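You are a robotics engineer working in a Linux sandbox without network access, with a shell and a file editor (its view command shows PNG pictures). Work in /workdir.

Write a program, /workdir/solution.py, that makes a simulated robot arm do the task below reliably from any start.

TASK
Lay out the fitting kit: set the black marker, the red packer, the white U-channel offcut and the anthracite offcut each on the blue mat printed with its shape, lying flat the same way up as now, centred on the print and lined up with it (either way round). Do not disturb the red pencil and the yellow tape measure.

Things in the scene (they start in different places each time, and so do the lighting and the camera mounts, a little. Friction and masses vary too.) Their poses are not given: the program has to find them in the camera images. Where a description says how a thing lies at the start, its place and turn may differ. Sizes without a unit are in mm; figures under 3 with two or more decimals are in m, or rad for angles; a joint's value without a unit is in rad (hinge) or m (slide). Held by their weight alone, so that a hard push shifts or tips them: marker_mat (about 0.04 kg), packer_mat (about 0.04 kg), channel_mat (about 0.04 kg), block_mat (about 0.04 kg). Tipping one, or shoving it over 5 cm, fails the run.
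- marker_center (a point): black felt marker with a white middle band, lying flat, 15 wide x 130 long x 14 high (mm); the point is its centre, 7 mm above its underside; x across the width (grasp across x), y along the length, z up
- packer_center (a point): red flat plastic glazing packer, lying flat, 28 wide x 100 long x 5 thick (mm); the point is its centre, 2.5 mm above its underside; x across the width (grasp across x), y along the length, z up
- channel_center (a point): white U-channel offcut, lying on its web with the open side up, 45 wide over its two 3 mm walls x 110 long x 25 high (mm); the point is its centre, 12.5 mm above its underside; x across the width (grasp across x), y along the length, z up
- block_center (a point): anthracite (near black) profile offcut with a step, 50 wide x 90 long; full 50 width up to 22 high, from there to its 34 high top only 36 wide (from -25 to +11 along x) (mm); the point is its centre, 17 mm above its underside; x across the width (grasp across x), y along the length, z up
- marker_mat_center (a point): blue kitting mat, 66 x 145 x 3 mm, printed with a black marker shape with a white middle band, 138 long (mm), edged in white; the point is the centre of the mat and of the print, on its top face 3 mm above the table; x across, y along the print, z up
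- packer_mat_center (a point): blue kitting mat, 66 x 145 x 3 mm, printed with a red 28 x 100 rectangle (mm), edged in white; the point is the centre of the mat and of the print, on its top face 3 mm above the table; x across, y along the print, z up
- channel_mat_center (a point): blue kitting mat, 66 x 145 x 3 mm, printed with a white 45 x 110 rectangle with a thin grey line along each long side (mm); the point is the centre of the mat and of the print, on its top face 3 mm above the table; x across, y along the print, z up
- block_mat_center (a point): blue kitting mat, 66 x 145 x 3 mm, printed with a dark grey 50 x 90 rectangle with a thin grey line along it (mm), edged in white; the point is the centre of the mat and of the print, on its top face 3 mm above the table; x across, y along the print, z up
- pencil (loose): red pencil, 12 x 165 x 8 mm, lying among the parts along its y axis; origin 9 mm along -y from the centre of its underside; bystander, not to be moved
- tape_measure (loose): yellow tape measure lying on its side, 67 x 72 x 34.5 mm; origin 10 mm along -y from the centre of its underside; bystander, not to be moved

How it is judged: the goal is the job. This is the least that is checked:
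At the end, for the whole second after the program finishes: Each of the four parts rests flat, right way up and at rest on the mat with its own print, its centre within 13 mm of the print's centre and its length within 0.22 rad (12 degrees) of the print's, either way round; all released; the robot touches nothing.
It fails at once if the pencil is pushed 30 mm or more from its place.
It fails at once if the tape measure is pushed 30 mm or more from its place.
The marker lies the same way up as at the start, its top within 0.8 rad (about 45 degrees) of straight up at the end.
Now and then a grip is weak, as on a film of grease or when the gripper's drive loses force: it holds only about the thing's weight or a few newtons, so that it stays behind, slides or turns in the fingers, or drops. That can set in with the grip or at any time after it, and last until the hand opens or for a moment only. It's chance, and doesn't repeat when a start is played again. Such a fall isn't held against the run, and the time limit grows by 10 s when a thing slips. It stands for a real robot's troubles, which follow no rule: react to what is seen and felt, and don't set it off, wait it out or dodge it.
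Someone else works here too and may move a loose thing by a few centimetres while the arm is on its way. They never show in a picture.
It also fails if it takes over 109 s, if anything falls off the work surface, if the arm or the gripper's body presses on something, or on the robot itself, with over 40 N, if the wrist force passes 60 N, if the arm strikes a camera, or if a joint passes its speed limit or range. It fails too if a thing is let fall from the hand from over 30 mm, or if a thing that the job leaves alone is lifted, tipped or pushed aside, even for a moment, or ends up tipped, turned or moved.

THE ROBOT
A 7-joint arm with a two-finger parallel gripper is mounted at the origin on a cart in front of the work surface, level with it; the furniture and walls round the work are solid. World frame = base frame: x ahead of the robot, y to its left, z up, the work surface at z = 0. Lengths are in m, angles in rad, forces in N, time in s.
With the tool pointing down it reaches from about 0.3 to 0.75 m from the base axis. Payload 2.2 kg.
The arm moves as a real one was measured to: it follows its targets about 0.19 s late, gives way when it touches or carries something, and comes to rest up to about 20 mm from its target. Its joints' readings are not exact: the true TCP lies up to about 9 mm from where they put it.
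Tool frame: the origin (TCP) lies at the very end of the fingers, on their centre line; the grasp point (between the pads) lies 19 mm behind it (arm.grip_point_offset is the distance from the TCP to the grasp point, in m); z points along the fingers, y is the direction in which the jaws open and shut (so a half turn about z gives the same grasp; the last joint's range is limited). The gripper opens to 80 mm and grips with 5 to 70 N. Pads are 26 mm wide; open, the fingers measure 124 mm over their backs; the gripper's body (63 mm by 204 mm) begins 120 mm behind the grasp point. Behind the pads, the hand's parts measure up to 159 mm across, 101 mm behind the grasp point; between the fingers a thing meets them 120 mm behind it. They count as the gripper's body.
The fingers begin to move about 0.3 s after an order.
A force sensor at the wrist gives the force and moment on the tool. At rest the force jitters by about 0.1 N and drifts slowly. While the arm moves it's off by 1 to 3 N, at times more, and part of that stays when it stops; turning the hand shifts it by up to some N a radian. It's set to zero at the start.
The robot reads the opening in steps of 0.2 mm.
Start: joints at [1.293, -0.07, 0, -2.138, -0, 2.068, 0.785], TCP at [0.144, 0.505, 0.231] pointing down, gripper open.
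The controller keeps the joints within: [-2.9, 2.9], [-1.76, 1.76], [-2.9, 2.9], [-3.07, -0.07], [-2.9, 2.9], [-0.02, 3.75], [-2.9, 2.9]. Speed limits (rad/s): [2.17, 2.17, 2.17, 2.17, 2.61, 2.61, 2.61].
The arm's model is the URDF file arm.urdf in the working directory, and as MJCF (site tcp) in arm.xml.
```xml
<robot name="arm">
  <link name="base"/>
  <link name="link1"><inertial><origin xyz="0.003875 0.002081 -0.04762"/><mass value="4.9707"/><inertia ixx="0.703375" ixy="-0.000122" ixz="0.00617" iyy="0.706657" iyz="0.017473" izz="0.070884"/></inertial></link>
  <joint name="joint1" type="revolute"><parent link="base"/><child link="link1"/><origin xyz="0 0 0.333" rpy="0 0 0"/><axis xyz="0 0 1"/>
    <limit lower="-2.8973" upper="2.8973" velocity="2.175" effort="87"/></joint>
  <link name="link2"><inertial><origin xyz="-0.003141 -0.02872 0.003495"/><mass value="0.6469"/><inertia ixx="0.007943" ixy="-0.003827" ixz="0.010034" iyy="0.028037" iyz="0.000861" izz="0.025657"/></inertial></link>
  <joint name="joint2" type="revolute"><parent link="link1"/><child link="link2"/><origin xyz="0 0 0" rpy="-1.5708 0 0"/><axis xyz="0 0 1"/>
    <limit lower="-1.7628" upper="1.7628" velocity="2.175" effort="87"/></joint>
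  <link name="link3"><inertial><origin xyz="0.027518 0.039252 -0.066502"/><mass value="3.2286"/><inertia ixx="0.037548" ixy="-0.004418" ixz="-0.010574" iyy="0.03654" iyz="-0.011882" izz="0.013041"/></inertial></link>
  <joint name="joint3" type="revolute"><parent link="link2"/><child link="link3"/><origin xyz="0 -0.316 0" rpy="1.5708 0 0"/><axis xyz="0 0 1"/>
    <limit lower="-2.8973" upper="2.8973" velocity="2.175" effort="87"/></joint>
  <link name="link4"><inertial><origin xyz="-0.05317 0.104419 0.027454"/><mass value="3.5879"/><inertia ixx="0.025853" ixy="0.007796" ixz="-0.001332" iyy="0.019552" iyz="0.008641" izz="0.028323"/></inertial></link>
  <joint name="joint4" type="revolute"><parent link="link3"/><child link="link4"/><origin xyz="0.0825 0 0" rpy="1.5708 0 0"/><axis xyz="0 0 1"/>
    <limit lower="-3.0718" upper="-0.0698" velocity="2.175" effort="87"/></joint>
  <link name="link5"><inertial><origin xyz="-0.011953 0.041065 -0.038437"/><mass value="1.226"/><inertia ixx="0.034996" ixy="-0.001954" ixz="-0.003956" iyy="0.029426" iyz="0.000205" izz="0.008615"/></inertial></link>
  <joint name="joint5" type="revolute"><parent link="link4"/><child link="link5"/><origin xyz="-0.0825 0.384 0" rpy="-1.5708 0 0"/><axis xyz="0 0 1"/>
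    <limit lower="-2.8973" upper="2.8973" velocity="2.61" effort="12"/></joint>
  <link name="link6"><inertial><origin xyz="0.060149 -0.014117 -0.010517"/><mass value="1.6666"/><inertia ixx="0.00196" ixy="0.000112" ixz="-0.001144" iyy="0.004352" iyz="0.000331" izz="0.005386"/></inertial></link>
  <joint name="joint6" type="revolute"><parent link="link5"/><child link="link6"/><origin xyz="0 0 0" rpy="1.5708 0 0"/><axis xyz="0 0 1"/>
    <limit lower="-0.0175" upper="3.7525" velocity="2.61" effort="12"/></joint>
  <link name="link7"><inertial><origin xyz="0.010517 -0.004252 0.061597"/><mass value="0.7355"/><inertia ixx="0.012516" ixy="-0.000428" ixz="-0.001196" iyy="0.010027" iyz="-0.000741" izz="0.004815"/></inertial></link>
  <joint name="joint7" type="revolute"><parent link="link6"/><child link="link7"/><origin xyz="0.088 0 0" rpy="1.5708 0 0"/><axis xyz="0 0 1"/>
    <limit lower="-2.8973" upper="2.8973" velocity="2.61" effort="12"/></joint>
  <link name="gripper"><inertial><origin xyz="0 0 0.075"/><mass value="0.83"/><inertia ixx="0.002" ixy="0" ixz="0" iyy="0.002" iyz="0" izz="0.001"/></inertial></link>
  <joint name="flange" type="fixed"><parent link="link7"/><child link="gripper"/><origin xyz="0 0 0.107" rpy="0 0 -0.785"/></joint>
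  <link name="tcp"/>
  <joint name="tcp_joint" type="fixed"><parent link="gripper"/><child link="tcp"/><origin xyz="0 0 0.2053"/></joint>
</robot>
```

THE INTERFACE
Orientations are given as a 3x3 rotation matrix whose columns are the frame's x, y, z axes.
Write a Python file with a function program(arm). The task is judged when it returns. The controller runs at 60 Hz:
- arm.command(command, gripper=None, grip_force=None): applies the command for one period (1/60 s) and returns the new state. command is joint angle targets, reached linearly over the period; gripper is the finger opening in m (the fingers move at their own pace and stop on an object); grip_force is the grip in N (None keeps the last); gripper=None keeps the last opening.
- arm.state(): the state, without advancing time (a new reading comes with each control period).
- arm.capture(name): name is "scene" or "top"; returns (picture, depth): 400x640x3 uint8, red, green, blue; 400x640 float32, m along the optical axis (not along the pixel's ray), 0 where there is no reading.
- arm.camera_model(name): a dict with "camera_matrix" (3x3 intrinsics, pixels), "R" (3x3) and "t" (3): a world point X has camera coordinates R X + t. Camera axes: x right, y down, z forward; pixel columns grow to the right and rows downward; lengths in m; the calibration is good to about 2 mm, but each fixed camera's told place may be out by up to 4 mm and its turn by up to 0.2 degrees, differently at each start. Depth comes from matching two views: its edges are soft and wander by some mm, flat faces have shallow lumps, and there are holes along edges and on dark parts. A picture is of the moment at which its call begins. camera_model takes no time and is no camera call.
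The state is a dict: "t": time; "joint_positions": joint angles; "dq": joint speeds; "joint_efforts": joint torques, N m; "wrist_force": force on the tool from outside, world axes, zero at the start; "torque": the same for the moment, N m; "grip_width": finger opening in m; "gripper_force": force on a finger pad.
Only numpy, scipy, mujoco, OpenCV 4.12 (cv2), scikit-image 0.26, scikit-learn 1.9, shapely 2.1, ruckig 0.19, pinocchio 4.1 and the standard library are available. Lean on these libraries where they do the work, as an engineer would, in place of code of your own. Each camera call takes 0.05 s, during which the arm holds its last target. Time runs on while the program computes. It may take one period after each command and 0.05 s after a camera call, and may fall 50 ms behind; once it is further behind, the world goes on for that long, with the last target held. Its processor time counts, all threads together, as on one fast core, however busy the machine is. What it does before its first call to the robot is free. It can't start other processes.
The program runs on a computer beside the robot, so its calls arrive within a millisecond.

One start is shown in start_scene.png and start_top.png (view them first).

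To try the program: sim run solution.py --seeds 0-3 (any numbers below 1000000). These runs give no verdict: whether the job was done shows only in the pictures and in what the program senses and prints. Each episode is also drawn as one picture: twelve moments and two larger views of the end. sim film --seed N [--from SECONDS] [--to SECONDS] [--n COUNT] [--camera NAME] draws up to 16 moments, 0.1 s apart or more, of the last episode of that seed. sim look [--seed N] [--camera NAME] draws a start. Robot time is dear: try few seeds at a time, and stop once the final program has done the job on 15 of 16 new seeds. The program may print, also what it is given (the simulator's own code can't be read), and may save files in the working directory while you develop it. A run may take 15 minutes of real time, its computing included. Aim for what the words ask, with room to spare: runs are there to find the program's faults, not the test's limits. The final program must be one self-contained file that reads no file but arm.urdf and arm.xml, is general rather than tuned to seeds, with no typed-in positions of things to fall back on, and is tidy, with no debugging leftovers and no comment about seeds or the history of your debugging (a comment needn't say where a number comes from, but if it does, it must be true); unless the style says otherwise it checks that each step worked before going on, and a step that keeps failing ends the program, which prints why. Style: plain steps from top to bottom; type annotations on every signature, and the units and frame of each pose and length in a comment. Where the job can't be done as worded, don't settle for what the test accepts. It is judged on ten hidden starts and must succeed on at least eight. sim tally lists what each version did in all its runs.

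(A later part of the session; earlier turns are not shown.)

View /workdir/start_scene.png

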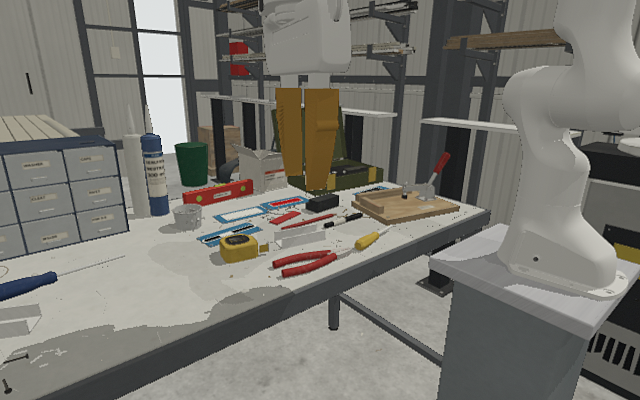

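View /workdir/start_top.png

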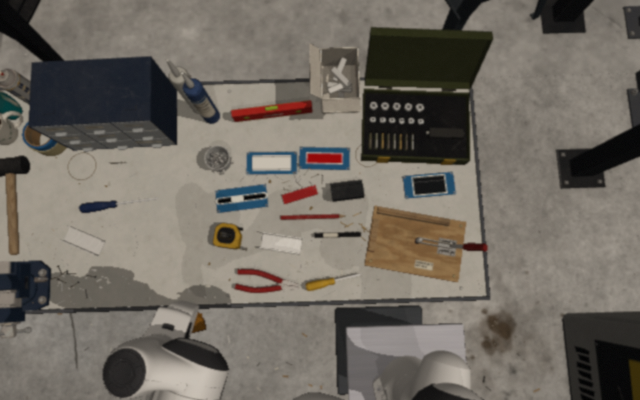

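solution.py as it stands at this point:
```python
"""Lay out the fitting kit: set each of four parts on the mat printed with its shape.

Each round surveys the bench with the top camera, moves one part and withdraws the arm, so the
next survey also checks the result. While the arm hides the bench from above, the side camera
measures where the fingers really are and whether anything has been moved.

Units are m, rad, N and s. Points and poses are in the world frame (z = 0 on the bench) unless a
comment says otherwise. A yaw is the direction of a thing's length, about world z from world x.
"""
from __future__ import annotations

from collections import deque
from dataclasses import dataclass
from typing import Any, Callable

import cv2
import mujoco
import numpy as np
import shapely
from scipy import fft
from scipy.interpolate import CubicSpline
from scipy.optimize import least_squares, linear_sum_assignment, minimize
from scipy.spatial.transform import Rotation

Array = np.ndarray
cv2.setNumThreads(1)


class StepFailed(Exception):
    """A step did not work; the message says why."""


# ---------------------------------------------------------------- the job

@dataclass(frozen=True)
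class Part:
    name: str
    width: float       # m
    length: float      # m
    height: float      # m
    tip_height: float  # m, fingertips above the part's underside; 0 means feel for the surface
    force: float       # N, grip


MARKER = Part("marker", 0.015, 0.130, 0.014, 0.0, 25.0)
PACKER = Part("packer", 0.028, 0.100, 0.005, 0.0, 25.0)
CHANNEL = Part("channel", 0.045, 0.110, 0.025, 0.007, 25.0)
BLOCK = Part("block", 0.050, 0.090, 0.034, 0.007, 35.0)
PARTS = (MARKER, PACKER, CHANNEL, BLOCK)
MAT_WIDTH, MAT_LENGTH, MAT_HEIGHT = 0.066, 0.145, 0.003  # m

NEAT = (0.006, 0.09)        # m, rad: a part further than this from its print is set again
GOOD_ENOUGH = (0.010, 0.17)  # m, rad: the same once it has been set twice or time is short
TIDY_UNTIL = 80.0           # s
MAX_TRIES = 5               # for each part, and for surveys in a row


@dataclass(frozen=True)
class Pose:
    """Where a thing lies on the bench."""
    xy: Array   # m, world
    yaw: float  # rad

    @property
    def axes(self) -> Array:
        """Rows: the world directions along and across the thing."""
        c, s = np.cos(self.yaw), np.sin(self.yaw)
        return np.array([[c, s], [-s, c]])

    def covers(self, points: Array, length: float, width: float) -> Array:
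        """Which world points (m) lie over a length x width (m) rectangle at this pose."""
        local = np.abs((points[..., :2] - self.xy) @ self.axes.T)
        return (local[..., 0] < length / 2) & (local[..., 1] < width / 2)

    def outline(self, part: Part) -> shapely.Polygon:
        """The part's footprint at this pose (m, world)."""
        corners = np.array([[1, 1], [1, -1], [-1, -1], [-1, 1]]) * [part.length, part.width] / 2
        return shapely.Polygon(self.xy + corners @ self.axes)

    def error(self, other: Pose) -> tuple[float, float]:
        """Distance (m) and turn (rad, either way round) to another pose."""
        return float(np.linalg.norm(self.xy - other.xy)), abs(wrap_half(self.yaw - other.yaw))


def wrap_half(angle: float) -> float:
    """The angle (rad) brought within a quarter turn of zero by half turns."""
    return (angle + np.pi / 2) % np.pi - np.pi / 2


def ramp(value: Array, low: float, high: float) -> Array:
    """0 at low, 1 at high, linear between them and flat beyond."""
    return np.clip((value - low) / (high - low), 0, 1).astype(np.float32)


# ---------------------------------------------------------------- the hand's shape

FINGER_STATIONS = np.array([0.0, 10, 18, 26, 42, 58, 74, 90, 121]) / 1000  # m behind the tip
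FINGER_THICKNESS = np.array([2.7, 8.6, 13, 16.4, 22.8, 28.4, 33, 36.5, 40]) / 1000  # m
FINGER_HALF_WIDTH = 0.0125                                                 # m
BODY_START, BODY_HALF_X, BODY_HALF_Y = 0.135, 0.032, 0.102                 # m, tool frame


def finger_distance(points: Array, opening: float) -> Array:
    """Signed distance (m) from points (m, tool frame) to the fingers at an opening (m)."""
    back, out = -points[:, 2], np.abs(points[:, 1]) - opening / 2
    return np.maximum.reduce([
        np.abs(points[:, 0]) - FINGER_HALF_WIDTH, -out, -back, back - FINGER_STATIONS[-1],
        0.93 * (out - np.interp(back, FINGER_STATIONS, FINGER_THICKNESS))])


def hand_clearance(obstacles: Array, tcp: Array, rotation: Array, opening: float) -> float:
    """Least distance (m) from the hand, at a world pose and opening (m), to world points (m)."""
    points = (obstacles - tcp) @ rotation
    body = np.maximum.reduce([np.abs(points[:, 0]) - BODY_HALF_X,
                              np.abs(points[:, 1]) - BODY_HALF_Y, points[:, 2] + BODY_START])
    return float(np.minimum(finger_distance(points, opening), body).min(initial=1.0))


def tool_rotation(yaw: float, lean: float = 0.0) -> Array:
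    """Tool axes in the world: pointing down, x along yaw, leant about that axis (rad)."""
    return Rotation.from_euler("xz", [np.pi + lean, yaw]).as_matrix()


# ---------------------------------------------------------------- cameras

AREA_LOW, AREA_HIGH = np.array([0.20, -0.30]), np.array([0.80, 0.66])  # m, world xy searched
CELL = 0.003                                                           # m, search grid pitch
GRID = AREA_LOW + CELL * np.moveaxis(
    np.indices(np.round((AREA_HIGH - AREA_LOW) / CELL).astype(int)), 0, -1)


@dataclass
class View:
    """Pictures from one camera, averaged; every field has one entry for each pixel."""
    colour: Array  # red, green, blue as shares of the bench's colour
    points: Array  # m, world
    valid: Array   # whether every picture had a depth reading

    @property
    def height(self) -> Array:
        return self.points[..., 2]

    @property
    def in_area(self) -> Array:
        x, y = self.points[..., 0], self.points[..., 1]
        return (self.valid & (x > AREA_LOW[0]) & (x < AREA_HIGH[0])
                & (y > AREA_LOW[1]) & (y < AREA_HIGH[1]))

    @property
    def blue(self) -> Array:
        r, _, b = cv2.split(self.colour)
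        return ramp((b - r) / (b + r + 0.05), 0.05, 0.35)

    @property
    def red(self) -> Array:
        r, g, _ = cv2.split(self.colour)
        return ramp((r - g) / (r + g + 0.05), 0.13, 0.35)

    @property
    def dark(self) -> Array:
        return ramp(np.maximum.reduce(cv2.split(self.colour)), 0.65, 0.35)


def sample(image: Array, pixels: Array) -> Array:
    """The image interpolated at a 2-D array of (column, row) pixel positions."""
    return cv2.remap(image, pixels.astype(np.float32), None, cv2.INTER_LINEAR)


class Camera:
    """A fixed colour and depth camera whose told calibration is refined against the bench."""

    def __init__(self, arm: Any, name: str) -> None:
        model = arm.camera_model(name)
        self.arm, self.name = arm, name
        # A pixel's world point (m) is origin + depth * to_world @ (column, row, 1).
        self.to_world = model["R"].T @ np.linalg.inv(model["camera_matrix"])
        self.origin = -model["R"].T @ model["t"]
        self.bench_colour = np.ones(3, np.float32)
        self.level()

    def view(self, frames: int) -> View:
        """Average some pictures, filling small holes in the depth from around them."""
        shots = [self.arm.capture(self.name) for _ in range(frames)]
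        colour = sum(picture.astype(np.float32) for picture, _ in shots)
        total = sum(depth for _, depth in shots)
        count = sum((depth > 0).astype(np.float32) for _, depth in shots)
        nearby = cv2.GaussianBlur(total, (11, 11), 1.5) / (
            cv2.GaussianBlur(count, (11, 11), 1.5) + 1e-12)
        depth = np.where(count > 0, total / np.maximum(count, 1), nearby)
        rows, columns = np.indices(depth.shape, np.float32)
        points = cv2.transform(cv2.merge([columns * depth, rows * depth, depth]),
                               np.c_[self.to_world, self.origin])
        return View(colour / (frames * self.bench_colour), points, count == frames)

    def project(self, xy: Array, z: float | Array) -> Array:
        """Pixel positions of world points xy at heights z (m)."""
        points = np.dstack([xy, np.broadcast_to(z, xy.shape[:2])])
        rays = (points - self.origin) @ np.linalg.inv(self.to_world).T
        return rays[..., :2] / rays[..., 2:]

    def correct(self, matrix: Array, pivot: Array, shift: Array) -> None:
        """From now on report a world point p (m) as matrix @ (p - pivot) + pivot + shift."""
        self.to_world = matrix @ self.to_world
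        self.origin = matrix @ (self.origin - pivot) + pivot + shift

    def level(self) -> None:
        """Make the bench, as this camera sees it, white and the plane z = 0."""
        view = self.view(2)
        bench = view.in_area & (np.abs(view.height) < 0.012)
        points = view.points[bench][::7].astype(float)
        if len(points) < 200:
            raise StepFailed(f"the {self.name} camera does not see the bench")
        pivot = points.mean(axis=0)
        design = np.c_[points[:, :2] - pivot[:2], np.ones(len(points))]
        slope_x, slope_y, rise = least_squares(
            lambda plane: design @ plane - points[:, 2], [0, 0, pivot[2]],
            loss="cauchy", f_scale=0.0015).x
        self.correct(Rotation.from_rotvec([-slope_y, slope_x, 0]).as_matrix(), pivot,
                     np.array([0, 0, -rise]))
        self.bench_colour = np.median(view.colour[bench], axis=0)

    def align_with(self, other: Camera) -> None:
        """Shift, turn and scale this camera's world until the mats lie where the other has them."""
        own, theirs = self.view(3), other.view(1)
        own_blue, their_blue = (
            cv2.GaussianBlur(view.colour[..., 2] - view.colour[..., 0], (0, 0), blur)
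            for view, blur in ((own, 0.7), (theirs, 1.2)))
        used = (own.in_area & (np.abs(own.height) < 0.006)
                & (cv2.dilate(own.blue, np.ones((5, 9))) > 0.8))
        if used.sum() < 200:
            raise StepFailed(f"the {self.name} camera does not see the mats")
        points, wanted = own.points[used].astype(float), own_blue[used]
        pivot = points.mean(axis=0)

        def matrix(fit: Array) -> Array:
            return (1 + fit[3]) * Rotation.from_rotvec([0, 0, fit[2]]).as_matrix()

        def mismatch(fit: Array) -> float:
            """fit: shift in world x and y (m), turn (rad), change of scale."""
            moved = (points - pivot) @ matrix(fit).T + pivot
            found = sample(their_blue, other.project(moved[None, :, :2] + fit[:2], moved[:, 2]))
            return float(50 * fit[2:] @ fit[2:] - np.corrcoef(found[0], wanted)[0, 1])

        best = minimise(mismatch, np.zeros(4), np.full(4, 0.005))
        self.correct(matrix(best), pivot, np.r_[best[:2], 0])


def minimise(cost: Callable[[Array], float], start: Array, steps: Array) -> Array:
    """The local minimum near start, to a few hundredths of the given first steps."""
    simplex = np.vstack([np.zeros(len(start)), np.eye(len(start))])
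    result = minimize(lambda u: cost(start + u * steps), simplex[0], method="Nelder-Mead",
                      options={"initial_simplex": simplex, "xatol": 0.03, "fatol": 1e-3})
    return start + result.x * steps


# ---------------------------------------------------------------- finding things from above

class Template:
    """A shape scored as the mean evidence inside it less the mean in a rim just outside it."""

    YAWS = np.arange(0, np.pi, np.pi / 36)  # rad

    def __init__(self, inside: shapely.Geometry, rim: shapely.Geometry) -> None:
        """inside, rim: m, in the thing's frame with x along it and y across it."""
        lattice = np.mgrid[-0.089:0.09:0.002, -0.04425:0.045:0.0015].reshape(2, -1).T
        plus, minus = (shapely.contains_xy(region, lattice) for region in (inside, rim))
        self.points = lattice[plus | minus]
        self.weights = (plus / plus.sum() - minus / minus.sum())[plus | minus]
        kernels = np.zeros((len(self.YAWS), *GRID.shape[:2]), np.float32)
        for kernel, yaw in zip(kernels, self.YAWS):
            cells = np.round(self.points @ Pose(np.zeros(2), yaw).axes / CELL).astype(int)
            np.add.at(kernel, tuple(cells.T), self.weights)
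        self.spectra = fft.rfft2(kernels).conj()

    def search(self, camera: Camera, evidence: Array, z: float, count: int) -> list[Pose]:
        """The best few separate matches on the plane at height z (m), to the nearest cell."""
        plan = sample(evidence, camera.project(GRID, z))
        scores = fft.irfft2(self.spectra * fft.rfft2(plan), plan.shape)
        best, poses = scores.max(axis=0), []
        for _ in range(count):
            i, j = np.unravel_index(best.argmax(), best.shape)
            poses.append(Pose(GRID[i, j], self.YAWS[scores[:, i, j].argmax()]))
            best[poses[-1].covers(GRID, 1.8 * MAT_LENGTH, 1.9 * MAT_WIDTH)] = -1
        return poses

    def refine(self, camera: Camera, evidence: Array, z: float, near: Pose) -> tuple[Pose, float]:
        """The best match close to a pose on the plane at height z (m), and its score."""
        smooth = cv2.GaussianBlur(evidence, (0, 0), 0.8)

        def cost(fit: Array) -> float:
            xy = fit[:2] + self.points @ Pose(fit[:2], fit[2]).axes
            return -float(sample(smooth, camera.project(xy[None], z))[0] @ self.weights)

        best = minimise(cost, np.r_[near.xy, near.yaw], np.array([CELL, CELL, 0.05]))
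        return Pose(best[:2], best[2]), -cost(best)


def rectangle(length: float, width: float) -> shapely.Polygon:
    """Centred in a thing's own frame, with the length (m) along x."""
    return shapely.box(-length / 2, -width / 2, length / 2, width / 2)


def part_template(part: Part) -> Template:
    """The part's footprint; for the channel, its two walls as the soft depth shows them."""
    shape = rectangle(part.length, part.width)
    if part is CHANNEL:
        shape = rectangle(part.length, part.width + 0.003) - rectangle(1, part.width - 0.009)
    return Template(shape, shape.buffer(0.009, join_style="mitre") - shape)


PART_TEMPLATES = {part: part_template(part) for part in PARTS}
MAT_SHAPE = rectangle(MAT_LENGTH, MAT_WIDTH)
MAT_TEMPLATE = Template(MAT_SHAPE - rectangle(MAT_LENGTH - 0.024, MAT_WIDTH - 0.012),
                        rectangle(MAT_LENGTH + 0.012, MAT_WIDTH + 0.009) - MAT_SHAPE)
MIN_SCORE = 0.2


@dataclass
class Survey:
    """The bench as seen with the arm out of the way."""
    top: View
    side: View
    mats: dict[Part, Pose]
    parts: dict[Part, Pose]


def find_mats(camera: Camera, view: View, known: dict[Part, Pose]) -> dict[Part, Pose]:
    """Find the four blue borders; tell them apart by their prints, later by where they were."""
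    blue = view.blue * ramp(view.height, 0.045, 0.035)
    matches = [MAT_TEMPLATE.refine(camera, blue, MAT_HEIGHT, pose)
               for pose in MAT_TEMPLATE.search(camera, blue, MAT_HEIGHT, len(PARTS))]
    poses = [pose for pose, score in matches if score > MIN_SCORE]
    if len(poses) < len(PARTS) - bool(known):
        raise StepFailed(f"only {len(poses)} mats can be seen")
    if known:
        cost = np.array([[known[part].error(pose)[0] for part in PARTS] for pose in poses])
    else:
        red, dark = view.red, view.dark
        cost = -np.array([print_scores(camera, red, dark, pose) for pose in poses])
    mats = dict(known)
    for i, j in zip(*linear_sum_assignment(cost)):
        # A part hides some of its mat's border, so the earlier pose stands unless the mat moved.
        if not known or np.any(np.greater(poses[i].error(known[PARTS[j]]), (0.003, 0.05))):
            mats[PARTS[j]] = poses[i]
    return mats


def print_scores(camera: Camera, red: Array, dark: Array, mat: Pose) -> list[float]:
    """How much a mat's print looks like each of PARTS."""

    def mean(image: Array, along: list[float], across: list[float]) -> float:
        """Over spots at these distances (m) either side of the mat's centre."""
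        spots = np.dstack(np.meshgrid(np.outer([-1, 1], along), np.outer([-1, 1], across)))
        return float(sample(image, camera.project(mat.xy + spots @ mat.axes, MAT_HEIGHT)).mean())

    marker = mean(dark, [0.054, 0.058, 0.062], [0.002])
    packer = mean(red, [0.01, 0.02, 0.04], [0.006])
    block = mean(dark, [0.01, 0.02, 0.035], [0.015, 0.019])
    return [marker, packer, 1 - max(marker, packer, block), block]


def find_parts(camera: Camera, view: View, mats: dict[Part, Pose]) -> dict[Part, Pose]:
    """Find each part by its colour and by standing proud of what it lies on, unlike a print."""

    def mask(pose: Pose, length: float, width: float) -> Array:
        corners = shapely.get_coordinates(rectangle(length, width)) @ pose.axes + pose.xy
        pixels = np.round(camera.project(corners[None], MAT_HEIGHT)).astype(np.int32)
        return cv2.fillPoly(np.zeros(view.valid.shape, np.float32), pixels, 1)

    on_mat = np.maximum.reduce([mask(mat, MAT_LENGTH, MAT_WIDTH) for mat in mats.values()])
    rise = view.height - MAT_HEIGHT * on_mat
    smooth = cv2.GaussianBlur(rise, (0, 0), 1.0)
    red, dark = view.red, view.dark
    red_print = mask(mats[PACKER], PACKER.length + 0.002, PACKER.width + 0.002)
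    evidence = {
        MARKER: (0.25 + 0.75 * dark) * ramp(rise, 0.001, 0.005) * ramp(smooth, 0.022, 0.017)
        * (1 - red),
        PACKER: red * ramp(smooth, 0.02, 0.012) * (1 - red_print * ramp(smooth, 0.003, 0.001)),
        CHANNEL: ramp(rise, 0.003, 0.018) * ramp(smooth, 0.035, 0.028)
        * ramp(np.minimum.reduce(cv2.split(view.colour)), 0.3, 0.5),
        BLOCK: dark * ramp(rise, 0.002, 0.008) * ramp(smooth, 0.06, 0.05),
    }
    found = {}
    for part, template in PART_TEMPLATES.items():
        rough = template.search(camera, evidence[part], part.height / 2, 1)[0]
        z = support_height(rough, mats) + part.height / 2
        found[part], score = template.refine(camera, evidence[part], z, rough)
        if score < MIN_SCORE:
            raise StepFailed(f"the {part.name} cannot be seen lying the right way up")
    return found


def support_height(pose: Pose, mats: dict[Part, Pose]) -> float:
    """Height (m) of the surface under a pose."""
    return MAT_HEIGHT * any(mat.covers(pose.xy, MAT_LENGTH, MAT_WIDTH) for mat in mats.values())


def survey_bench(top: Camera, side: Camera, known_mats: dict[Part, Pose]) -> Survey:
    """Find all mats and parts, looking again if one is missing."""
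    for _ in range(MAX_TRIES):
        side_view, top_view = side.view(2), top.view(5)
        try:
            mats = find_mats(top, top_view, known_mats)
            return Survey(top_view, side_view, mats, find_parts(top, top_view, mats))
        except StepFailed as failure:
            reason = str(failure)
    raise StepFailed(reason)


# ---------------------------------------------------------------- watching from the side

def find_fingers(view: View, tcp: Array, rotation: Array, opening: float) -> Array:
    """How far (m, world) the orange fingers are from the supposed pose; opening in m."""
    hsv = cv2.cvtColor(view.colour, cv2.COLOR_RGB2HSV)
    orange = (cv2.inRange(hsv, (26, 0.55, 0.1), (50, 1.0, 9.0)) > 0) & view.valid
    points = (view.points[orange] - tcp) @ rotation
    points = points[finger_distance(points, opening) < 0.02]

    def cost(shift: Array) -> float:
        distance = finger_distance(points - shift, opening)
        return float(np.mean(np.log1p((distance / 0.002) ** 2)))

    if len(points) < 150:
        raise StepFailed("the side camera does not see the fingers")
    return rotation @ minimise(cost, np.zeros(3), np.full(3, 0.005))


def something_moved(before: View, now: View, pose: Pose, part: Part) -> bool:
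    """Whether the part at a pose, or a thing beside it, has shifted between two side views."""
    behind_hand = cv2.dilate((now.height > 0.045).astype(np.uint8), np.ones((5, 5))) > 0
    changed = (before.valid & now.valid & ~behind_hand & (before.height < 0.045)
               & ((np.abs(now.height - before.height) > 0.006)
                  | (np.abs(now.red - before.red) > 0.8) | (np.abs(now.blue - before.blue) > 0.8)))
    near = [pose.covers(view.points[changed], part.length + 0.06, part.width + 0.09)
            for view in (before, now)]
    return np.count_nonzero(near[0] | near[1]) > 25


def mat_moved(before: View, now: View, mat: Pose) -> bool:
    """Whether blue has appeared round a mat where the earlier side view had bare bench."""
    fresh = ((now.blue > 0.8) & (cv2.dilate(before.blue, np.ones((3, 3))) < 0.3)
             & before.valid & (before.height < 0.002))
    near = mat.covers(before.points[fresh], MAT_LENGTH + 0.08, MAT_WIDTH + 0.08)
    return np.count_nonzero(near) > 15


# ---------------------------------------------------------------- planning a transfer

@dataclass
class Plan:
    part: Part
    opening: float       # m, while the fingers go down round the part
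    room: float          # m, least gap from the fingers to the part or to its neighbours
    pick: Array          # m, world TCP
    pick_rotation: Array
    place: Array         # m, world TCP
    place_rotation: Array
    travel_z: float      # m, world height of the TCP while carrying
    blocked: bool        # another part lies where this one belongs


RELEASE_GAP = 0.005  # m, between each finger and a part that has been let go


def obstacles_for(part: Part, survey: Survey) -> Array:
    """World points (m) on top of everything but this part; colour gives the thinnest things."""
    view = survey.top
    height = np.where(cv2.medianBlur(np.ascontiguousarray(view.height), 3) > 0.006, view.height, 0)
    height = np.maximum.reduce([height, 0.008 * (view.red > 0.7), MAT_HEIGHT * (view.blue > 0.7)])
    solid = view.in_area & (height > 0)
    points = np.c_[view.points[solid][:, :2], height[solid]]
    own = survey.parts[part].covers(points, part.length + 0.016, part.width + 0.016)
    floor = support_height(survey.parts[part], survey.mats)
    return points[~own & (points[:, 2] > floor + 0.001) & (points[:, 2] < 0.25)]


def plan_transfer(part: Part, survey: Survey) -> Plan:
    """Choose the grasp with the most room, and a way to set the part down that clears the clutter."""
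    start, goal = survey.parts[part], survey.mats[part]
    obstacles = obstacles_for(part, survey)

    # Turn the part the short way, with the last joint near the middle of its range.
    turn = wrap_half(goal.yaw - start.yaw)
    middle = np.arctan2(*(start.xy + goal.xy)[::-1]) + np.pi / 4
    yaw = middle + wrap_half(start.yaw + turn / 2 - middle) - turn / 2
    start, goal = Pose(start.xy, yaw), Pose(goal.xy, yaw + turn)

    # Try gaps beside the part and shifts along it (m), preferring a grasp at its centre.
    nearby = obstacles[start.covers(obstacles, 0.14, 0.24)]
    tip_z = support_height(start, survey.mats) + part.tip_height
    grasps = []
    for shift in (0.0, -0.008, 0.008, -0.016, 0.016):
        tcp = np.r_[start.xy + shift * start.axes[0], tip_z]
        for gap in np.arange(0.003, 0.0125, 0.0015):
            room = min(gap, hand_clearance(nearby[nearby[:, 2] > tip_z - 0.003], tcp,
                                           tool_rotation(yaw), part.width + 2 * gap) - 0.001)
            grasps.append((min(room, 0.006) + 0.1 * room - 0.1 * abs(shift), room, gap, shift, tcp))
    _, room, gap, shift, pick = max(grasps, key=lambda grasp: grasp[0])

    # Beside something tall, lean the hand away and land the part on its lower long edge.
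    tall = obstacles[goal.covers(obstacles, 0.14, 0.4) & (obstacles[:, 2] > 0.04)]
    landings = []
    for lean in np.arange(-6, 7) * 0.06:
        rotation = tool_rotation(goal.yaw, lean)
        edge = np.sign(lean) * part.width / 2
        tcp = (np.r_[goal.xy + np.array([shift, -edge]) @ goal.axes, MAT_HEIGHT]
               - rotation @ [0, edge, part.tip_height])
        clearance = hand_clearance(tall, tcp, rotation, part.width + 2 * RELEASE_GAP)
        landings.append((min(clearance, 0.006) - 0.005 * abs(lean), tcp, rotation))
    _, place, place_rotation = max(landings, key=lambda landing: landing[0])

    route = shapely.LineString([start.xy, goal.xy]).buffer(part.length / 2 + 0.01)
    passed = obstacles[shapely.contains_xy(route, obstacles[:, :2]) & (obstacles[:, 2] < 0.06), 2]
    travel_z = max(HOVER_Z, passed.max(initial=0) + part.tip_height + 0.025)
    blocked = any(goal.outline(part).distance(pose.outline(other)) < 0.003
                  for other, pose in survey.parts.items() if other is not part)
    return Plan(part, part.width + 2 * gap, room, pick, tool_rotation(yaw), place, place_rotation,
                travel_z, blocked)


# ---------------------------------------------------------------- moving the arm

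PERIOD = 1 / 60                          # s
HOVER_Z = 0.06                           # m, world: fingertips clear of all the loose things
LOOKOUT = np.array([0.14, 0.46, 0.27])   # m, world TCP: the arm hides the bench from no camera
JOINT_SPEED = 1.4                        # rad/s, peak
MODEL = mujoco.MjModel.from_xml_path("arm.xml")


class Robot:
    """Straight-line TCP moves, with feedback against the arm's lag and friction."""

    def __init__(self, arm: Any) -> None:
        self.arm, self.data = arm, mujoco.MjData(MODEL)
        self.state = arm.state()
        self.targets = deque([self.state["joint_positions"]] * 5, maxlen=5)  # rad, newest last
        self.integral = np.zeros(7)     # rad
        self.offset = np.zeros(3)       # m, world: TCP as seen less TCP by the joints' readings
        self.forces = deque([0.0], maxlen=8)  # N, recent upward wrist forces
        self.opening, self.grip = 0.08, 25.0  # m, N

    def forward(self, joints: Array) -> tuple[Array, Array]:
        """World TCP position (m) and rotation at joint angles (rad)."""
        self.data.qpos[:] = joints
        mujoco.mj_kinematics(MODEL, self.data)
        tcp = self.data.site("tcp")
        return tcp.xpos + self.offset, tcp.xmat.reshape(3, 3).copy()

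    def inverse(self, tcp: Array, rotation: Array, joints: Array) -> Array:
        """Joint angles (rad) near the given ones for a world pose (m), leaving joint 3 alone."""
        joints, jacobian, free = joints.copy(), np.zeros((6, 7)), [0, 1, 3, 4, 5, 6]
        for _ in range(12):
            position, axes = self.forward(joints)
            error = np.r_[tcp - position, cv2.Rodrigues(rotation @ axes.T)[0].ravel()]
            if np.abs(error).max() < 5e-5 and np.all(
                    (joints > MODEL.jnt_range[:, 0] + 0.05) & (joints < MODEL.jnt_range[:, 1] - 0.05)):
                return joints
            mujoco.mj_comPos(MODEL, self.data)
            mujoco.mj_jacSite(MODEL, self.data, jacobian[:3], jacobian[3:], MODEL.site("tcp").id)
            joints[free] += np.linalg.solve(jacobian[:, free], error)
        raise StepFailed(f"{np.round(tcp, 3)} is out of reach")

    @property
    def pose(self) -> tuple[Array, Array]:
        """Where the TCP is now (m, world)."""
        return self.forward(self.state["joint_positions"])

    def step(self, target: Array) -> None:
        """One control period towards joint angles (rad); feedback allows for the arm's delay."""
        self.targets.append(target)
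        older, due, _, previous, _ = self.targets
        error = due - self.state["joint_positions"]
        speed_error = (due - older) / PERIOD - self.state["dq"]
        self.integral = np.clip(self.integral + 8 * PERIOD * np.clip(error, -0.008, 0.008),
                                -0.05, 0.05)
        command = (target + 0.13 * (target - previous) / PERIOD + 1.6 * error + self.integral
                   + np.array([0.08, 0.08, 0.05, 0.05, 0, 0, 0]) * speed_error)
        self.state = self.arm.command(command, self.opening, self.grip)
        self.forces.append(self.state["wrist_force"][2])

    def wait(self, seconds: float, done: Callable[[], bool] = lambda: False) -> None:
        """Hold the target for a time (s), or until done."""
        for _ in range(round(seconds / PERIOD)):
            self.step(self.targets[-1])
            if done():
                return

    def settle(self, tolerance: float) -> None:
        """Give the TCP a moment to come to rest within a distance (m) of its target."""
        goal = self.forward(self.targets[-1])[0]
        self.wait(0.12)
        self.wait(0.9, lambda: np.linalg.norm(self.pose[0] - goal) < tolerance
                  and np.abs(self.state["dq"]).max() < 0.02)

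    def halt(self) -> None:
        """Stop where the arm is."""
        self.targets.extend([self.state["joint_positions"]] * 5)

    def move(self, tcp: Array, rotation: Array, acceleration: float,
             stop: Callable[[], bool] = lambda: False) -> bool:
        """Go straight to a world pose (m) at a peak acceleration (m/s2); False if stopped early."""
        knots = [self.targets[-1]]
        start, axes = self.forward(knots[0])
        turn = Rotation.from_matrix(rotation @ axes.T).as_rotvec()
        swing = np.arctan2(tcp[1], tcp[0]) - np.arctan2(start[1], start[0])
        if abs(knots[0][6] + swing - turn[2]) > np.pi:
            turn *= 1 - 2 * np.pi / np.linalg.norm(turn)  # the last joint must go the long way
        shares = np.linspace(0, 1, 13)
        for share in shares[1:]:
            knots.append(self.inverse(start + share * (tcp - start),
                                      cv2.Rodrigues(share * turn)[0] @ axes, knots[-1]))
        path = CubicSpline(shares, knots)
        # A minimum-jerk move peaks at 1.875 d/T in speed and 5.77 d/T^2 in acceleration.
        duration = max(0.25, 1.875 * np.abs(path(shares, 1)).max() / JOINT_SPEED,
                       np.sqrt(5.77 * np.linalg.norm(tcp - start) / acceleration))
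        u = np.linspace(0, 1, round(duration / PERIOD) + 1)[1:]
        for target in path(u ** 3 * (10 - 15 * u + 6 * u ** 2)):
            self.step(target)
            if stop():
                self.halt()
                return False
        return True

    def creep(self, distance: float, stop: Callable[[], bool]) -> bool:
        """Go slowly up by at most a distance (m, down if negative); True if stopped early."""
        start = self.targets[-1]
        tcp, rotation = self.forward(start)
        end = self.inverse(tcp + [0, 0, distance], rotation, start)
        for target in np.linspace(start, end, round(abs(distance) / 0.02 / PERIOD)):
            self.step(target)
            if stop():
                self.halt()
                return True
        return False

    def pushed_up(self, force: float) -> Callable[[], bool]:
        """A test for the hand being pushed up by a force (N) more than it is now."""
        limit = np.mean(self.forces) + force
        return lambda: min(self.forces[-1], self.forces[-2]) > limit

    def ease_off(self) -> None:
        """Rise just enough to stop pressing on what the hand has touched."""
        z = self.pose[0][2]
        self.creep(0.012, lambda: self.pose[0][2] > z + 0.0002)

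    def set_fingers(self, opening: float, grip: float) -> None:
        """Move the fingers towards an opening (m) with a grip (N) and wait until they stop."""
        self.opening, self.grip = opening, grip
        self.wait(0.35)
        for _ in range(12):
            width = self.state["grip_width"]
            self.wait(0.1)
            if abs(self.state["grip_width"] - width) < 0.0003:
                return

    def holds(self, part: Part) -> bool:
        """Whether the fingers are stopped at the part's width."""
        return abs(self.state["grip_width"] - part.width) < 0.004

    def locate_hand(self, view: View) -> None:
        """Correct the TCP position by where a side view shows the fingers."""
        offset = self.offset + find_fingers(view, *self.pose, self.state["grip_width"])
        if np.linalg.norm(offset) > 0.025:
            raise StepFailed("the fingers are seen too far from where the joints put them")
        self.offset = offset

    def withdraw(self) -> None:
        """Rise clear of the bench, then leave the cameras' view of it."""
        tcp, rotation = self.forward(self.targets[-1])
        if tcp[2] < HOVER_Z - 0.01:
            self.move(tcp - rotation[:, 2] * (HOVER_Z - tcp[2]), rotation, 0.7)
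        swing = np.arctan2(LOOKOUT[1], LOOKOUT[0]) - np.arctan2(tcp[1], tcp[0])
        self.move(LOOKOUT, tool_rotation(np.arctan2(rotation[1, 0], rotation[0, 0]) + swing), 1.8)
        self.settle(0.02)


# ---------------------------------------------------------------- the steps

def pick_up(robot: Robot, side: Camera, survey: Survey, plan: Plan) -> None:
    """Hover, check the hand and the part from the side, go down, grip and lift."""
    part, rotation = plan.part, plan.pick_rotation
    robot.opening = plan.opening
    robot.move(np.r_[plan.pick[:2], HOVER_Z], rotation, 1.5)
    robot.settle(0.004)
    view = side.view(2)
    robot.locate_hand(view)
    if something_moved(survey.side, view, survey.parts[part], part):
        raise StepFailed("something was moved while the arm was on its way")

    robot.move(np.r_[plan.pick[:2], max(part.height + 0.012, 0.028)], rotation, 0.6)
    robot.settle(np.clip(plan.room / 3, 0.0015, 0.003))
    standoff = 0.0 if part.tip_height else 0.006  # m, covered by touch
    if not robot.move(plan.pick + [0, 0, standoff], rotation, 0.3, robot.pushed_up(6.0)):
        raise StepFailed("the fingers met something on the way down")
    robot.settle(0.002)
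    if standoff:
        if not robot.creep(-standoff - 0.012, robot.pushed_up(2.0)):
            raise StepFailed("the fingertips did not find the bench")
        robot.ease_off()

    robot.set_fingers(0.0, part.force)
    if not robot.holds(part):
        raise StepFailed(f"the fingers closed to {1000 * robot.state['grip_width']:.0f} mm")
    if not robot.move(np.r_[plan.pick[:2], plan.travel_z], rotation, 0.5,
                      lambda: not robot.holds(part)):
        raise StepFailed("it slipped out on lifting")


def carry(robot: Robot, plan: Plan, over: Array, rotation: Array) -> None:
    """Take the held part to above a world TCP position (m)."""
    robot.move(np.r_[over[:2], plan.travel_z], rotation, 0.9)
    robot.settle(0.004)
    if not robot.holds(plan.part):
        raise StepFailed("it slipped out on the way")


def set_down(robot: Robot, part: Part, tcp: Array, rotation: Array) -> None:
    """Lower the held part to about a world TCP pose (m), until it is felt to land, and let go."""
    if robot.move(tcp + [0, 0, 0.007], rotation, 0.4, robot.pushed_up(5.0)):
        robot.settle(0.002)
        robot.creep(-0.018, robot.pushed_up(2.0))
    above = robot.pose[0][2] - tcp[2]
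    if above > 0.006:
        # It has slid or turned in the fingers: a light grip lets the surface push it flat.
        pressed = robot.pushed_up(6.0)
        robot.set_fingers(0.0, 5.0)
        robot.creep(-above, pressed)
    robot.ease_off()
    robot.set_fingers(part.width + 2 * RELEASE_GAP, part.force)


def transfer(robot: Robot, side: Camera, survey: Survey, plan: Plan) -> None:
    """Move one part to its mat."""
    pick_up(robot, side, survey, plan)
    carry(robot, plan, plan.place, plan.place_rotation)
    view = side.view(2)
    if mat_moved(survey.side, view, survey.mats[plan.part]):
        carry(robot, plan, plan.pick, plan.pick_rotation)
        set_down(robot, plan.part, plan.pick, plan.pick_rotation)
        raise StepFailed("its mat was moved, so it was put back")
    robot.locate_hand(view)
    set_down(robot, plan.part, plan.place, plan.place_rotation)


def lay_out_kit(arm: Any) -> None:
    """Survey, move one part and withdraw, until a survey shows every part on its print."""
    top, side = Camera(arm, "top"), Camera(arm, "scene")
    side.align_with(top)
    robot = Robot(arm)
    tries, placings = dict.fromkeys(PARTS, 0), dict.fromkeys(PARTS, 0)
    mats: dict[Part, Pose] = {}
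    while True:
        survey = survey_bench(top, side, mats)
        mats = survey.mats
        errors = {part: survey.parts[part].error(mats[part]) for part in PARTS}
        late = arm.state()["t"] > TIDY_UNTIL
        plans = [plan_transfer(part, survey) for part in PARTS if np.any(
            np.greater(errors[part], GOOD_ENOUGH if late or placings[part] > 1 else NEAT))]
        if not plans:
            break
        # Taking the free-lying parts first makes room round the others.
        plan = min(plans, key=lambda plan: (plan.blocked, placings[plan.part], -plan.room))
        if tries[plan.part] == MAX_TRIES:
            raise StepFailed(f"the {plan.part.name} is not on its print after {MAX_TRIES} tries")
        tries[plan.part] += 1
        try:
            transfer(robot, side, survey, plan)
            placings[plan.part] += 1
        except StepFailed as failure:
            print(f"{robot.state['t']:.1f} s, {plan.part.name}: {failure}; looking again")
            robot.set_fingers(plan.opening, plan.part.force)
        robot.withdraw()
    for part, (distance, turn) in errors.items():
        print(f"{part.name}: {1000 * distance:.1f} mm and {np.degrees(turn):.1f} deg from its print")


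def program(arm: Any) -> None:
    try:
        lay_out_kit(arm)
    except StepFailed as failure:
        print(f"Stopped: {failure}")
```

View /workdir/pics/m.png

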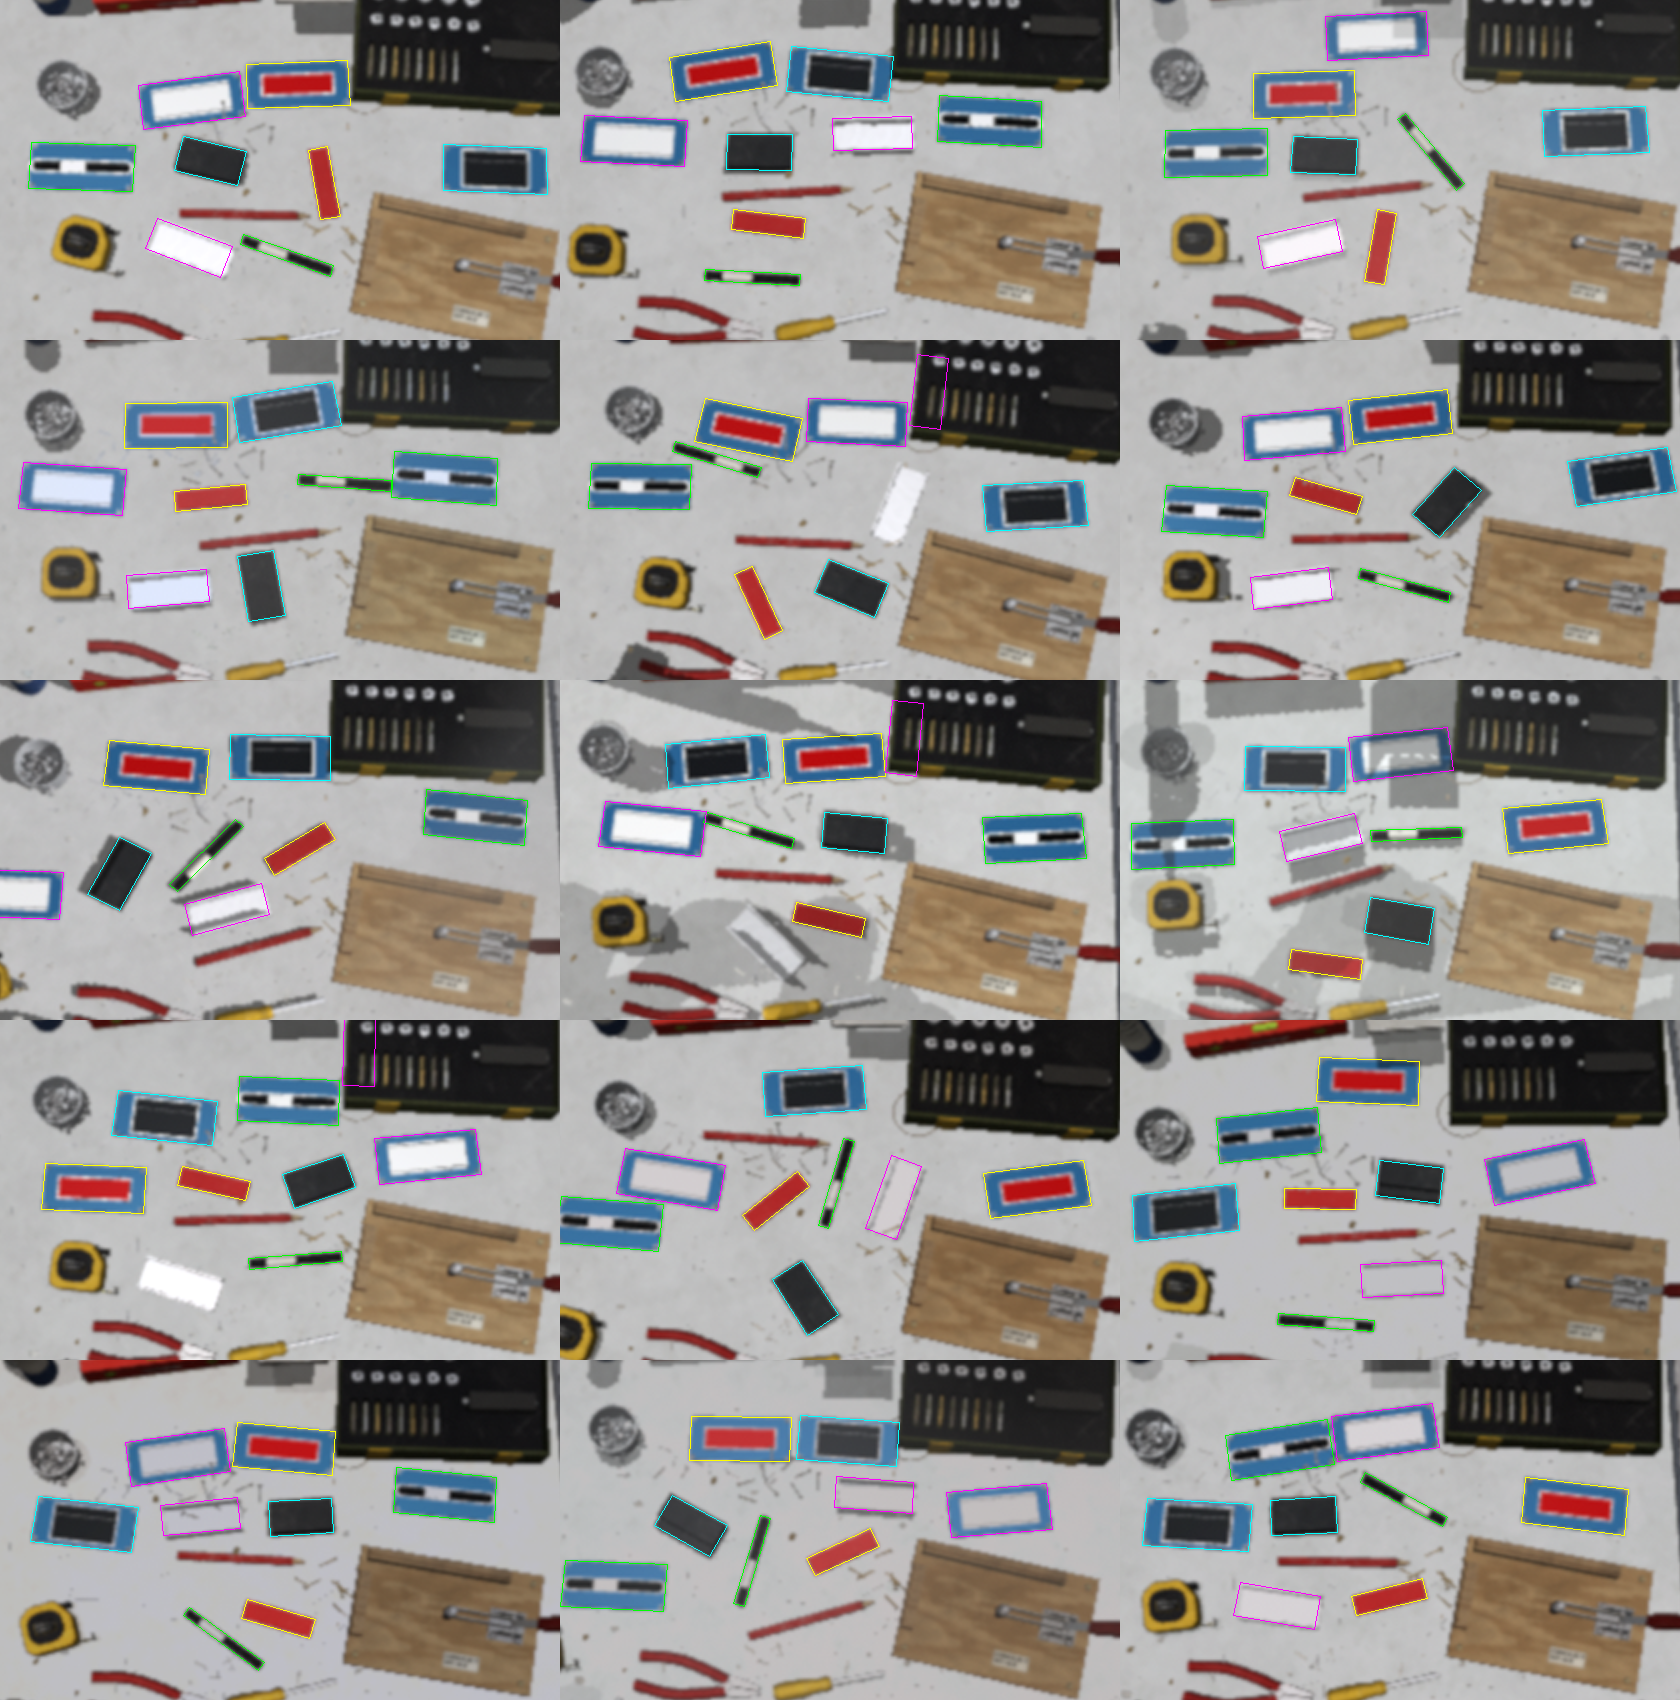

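```bash
cd /workdir; python3 - <<'E'
s=open('solution.py').read()
a=s.index("    evidence = {\n"); b=s.index("    found = {}\n")
s=s[:a]+'''    # Opening the height map removes narrow ridges, such as the marker and the channel's walls.
    broad = cv2.morphologyEx(smooth, cv2.MORPH_OPEN, np.ones((9, 9)))
    narrow = ramp(cv2.dilate(broad, np.ones((3, 3))), 0.016, 0.011) * (1 - red)
    evidence = {
        MARKER: narrow * ramp(rise, 0.001, 0.005) * (0.25 + 0.75 * dark),
        PACKER: red * ramp(smooth, 0.02, 0.012) * (1 - red_print * ramp(smooth, 0.003, 0.001)),
        CHANNEL: narrow * ramp(rise, 0.003, 0.014) * (1 - 0.6 * dark),
        BLOCK: dark * ramp(rise, 0.002, 0.008) * ramp(smooth, 0.06, 0.05),
    }
'''+s[b:]
a=s.index("\n    def cost(shift: Array)"); b=s.index("def something_moved")
s=s[:a]+'''    if len(points) < 150:
        raise StepFailed("the side camera does not see the fingers")
    # The fingers' upper ends give the shift along the tool, their faces the shift across it.
    along = np.percentile(points[:, 2], 2) + FINGER_STATIONS[-1] - 0.002

    def cost(across: Array) -> float:
        distance = finger_distance(points - np.r_[across, along], opening)
        return float(np.mean(np.log1p((distance / 0.002) ** 2)))

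    return rotation @ np.r_[minimise(cost, np.zeros(2), np.full(2, 0.005)), along]


'''+s[b:]
s=s.replace('''    own = survey.parts[part].covers(points, part.length + 0.016, part.width + 0.016)
''','''    blur = 0.016 + 0.4 * part.height * (view.red[solid] < 0.3)  # m, the part's soft depth edges
    own = survey.parts[part].covers(points, part.length + blur, part.width + blur)
''').replace("def covers(self, points: Array, length: float, width: float)","def covers(self, points: Array, length: float | Array, width: float | Array)")
open('solution.py','w').write(s)
s=open('dev/off.py').read()
s=s.replace("def draw(","""_s=Template.search
def se(self,c,e,z,n):
    if n==1: sc.append('(%.2f)'%_r(self,c,e,z,_s(self,c,e,z,2)[1])[1])
    return _s(self,c,e,z,n)
Template.search=se
def draw(""").replace(",sc,",",*sc[4:],")
open('dev/off.py','w').write(s)
E
OMP_NUM_THREADS=1 OPENBLAS_NUM_THREADS=1 python3 dev/off.py
```

```text
data/s0.pkl 0.05 0.20 0.04 [4.5 3.6 0. ] [-0.3  2.5 -1.9] (0.12) 0.5 (0.33) 0.81 (0.21) 0.44 (0.38) 0.84 [12.  12.   6.7 12. ] [0. 0. 0. 0.]
data/s1.pkl 0.08 0.21 0.04 [-6.5  6.4 -0.1] [-7.   6.3 -1.1] (0.16) 0.5 (0.35) 0.81 (0.19) 0.55 (0.40) 0.85 [12.   6.  12.  10.5] [0. 0. 0. 0.]
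data/s13.pkl 0.06 0.19 0.04 [3.7 2.  0. ] [ 0.8  4.  -1.8] (0.12) 0.48 (0.34) 0.81 (0.19) 0.51 (0.44) 0.85 [10.5 10.5 12.   9.2] [0.  0.  3.4 0. ]
data/s17.pkl 0.06 0.19 0.04 [-9.2  0.7 -0. ] [-7.8  3.4 -1.3] (0.14) 0.51 (0.29) 0.8 (0.19) 0.49 (0.41) 0.82 [12. 12. 12. 12.] [0. 0. 0. 0.]
data/s18.pkl 0.06 0.19 0.04 [-1.8  9.7  0. ] [-1.4  7.5 -1.5] (0.12) 0.48 (0.34) 0.81 (0.20) 0.38 (0.49) 0.86 [ 4.5 12.  10.5 12. ] [0. 0. 0. 0.]
data/s2.pkl 0.06 0.17 0.04 [ 3.4 -0.7  0. ] [-0.5  2.4 -1.4] (0.13) 0.49 (0.33) 0.8 (0.19) 0.46 (0.49) 0.81 [12.  12.  12.   7.9] [ 0.   3.4  0.  10.3]
data/s20.pkl 0.06 0.20 0.04 [ 1.5 -2.1 -0. ] [-4.5 -2.6 -2.4] (0.18) 0.54 (0.38) 0.81 (0.19) 0.51 (0.51) 0.81 [12. 12. 12. 12.] [0. 0. 0. 0.]
data/s23.pkl 0.05 0.18 0.04 [ 2.6 -0.7  0. ] [-1.4  1.3 -2.3] (0.19) 0.49 (0.38) 0.81 (0.17) 0.36 (0.48) 0.84 [12.  12.  11.5 12. ] [0. 0. 0. 0.]
data/s25.pkl 0.06 0.19 0.04 [4.4 2.3 0.1] [-7.7  1.4 -0.2] (0.14) 0.48 (0.33) 0.8 (0.20) 0.52 (0.42) 0.85 [12. 12. 12. 12.] [0. 0. 0. 0.]
data/s3.pkl 0.05 0.18 0.04 [-1.9 -4.5 -0. ] [-5.4 -2.5 -0.2] (0.13) 0.48 (0.32) 0.8 (0.21) 0.4 (0.48) 0.85 [12.  11.5 12.  12. ] [3.4 0.  0.  0. ]
data/s37.pkl 0.05 0.19 0.04 [ 1.9  1.7 -0. ] [-0.   2.6 -0.1] (0.14) 0.48 (0.36) 0.81 (0.19) 0.37 (0.49) 0.85 [10.5 12.   9.  12. ] [0. 0. 0. 0.]
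data/s4.pkl 0.06 0.17 0.04 [-5.9  1.4 -0. ] [-6.2  3.6 -1.8] (0.15) 0.5 (0.33) 0.81 (0.20) 0.48 (0.50) 0.82 [12. 12. 12. 12.] [ 0.  17.2  0.   0. ]
data/s5.pkl 0.06 0.19 0.04 [-8.9 -0.  -0. ] [-4.4  2.2 -1.6] (0.13) 0.5 (0.36) 0.81 (0.20) 0.49 (0.39) 0.84 [12. 12. 12. 12.] [0. 0. 0. 0.]
data/s6.pkl 0.05 0.17 0.04 [-1.8 -1.9  0. ] [-3.2  0.  -0.5] (0.15) 0.48 (0.33) 0.8 (0.19) 0.54 (0.41) 0.81 [12. 12. 12. 12.] [0. 0. 0. 0.]
data/s7.pkl 0.06 0.19 0.04 [-2.1  4.  -0.1] [ -3.    1.  -11.6] (0.16) 0.52 (0.37) 0.81 (0.21) 0.47 (0.49) 0.85 [12.   8.8 12.  10.5] [0. 0. 0. 0.]
[-7.   6.2 -1.2] [np.False_, np.False_, np.False_, np.False_]
[-6.3  4.5 -0.4] [np.False_, np.False_, np.False_, np.False_]
[-6.3  7.3  0.1] [np.False_, np.False_, np.False_, np.False_]
[-5.5  6.3 -2.2] [np.False_, np.False_, np.False_, np.False_]
[-3.1  7.5 -2.4] [np.False_, np.False_, np.False_, np.False_]
[-5.2  7.5 -3.4] [np.False_, np.False_, np.False_, np.False_]
[-2.7  4.6 -2.7] [np.False_, np.False_, np.False_, np.False_]
[-9.  10.2 -2.8] [np.False_, np.False_, np.False_, np.False_]
[-10.7   7.9   1.5] [np.False_, np.False_, np.False_, np.False_]
```

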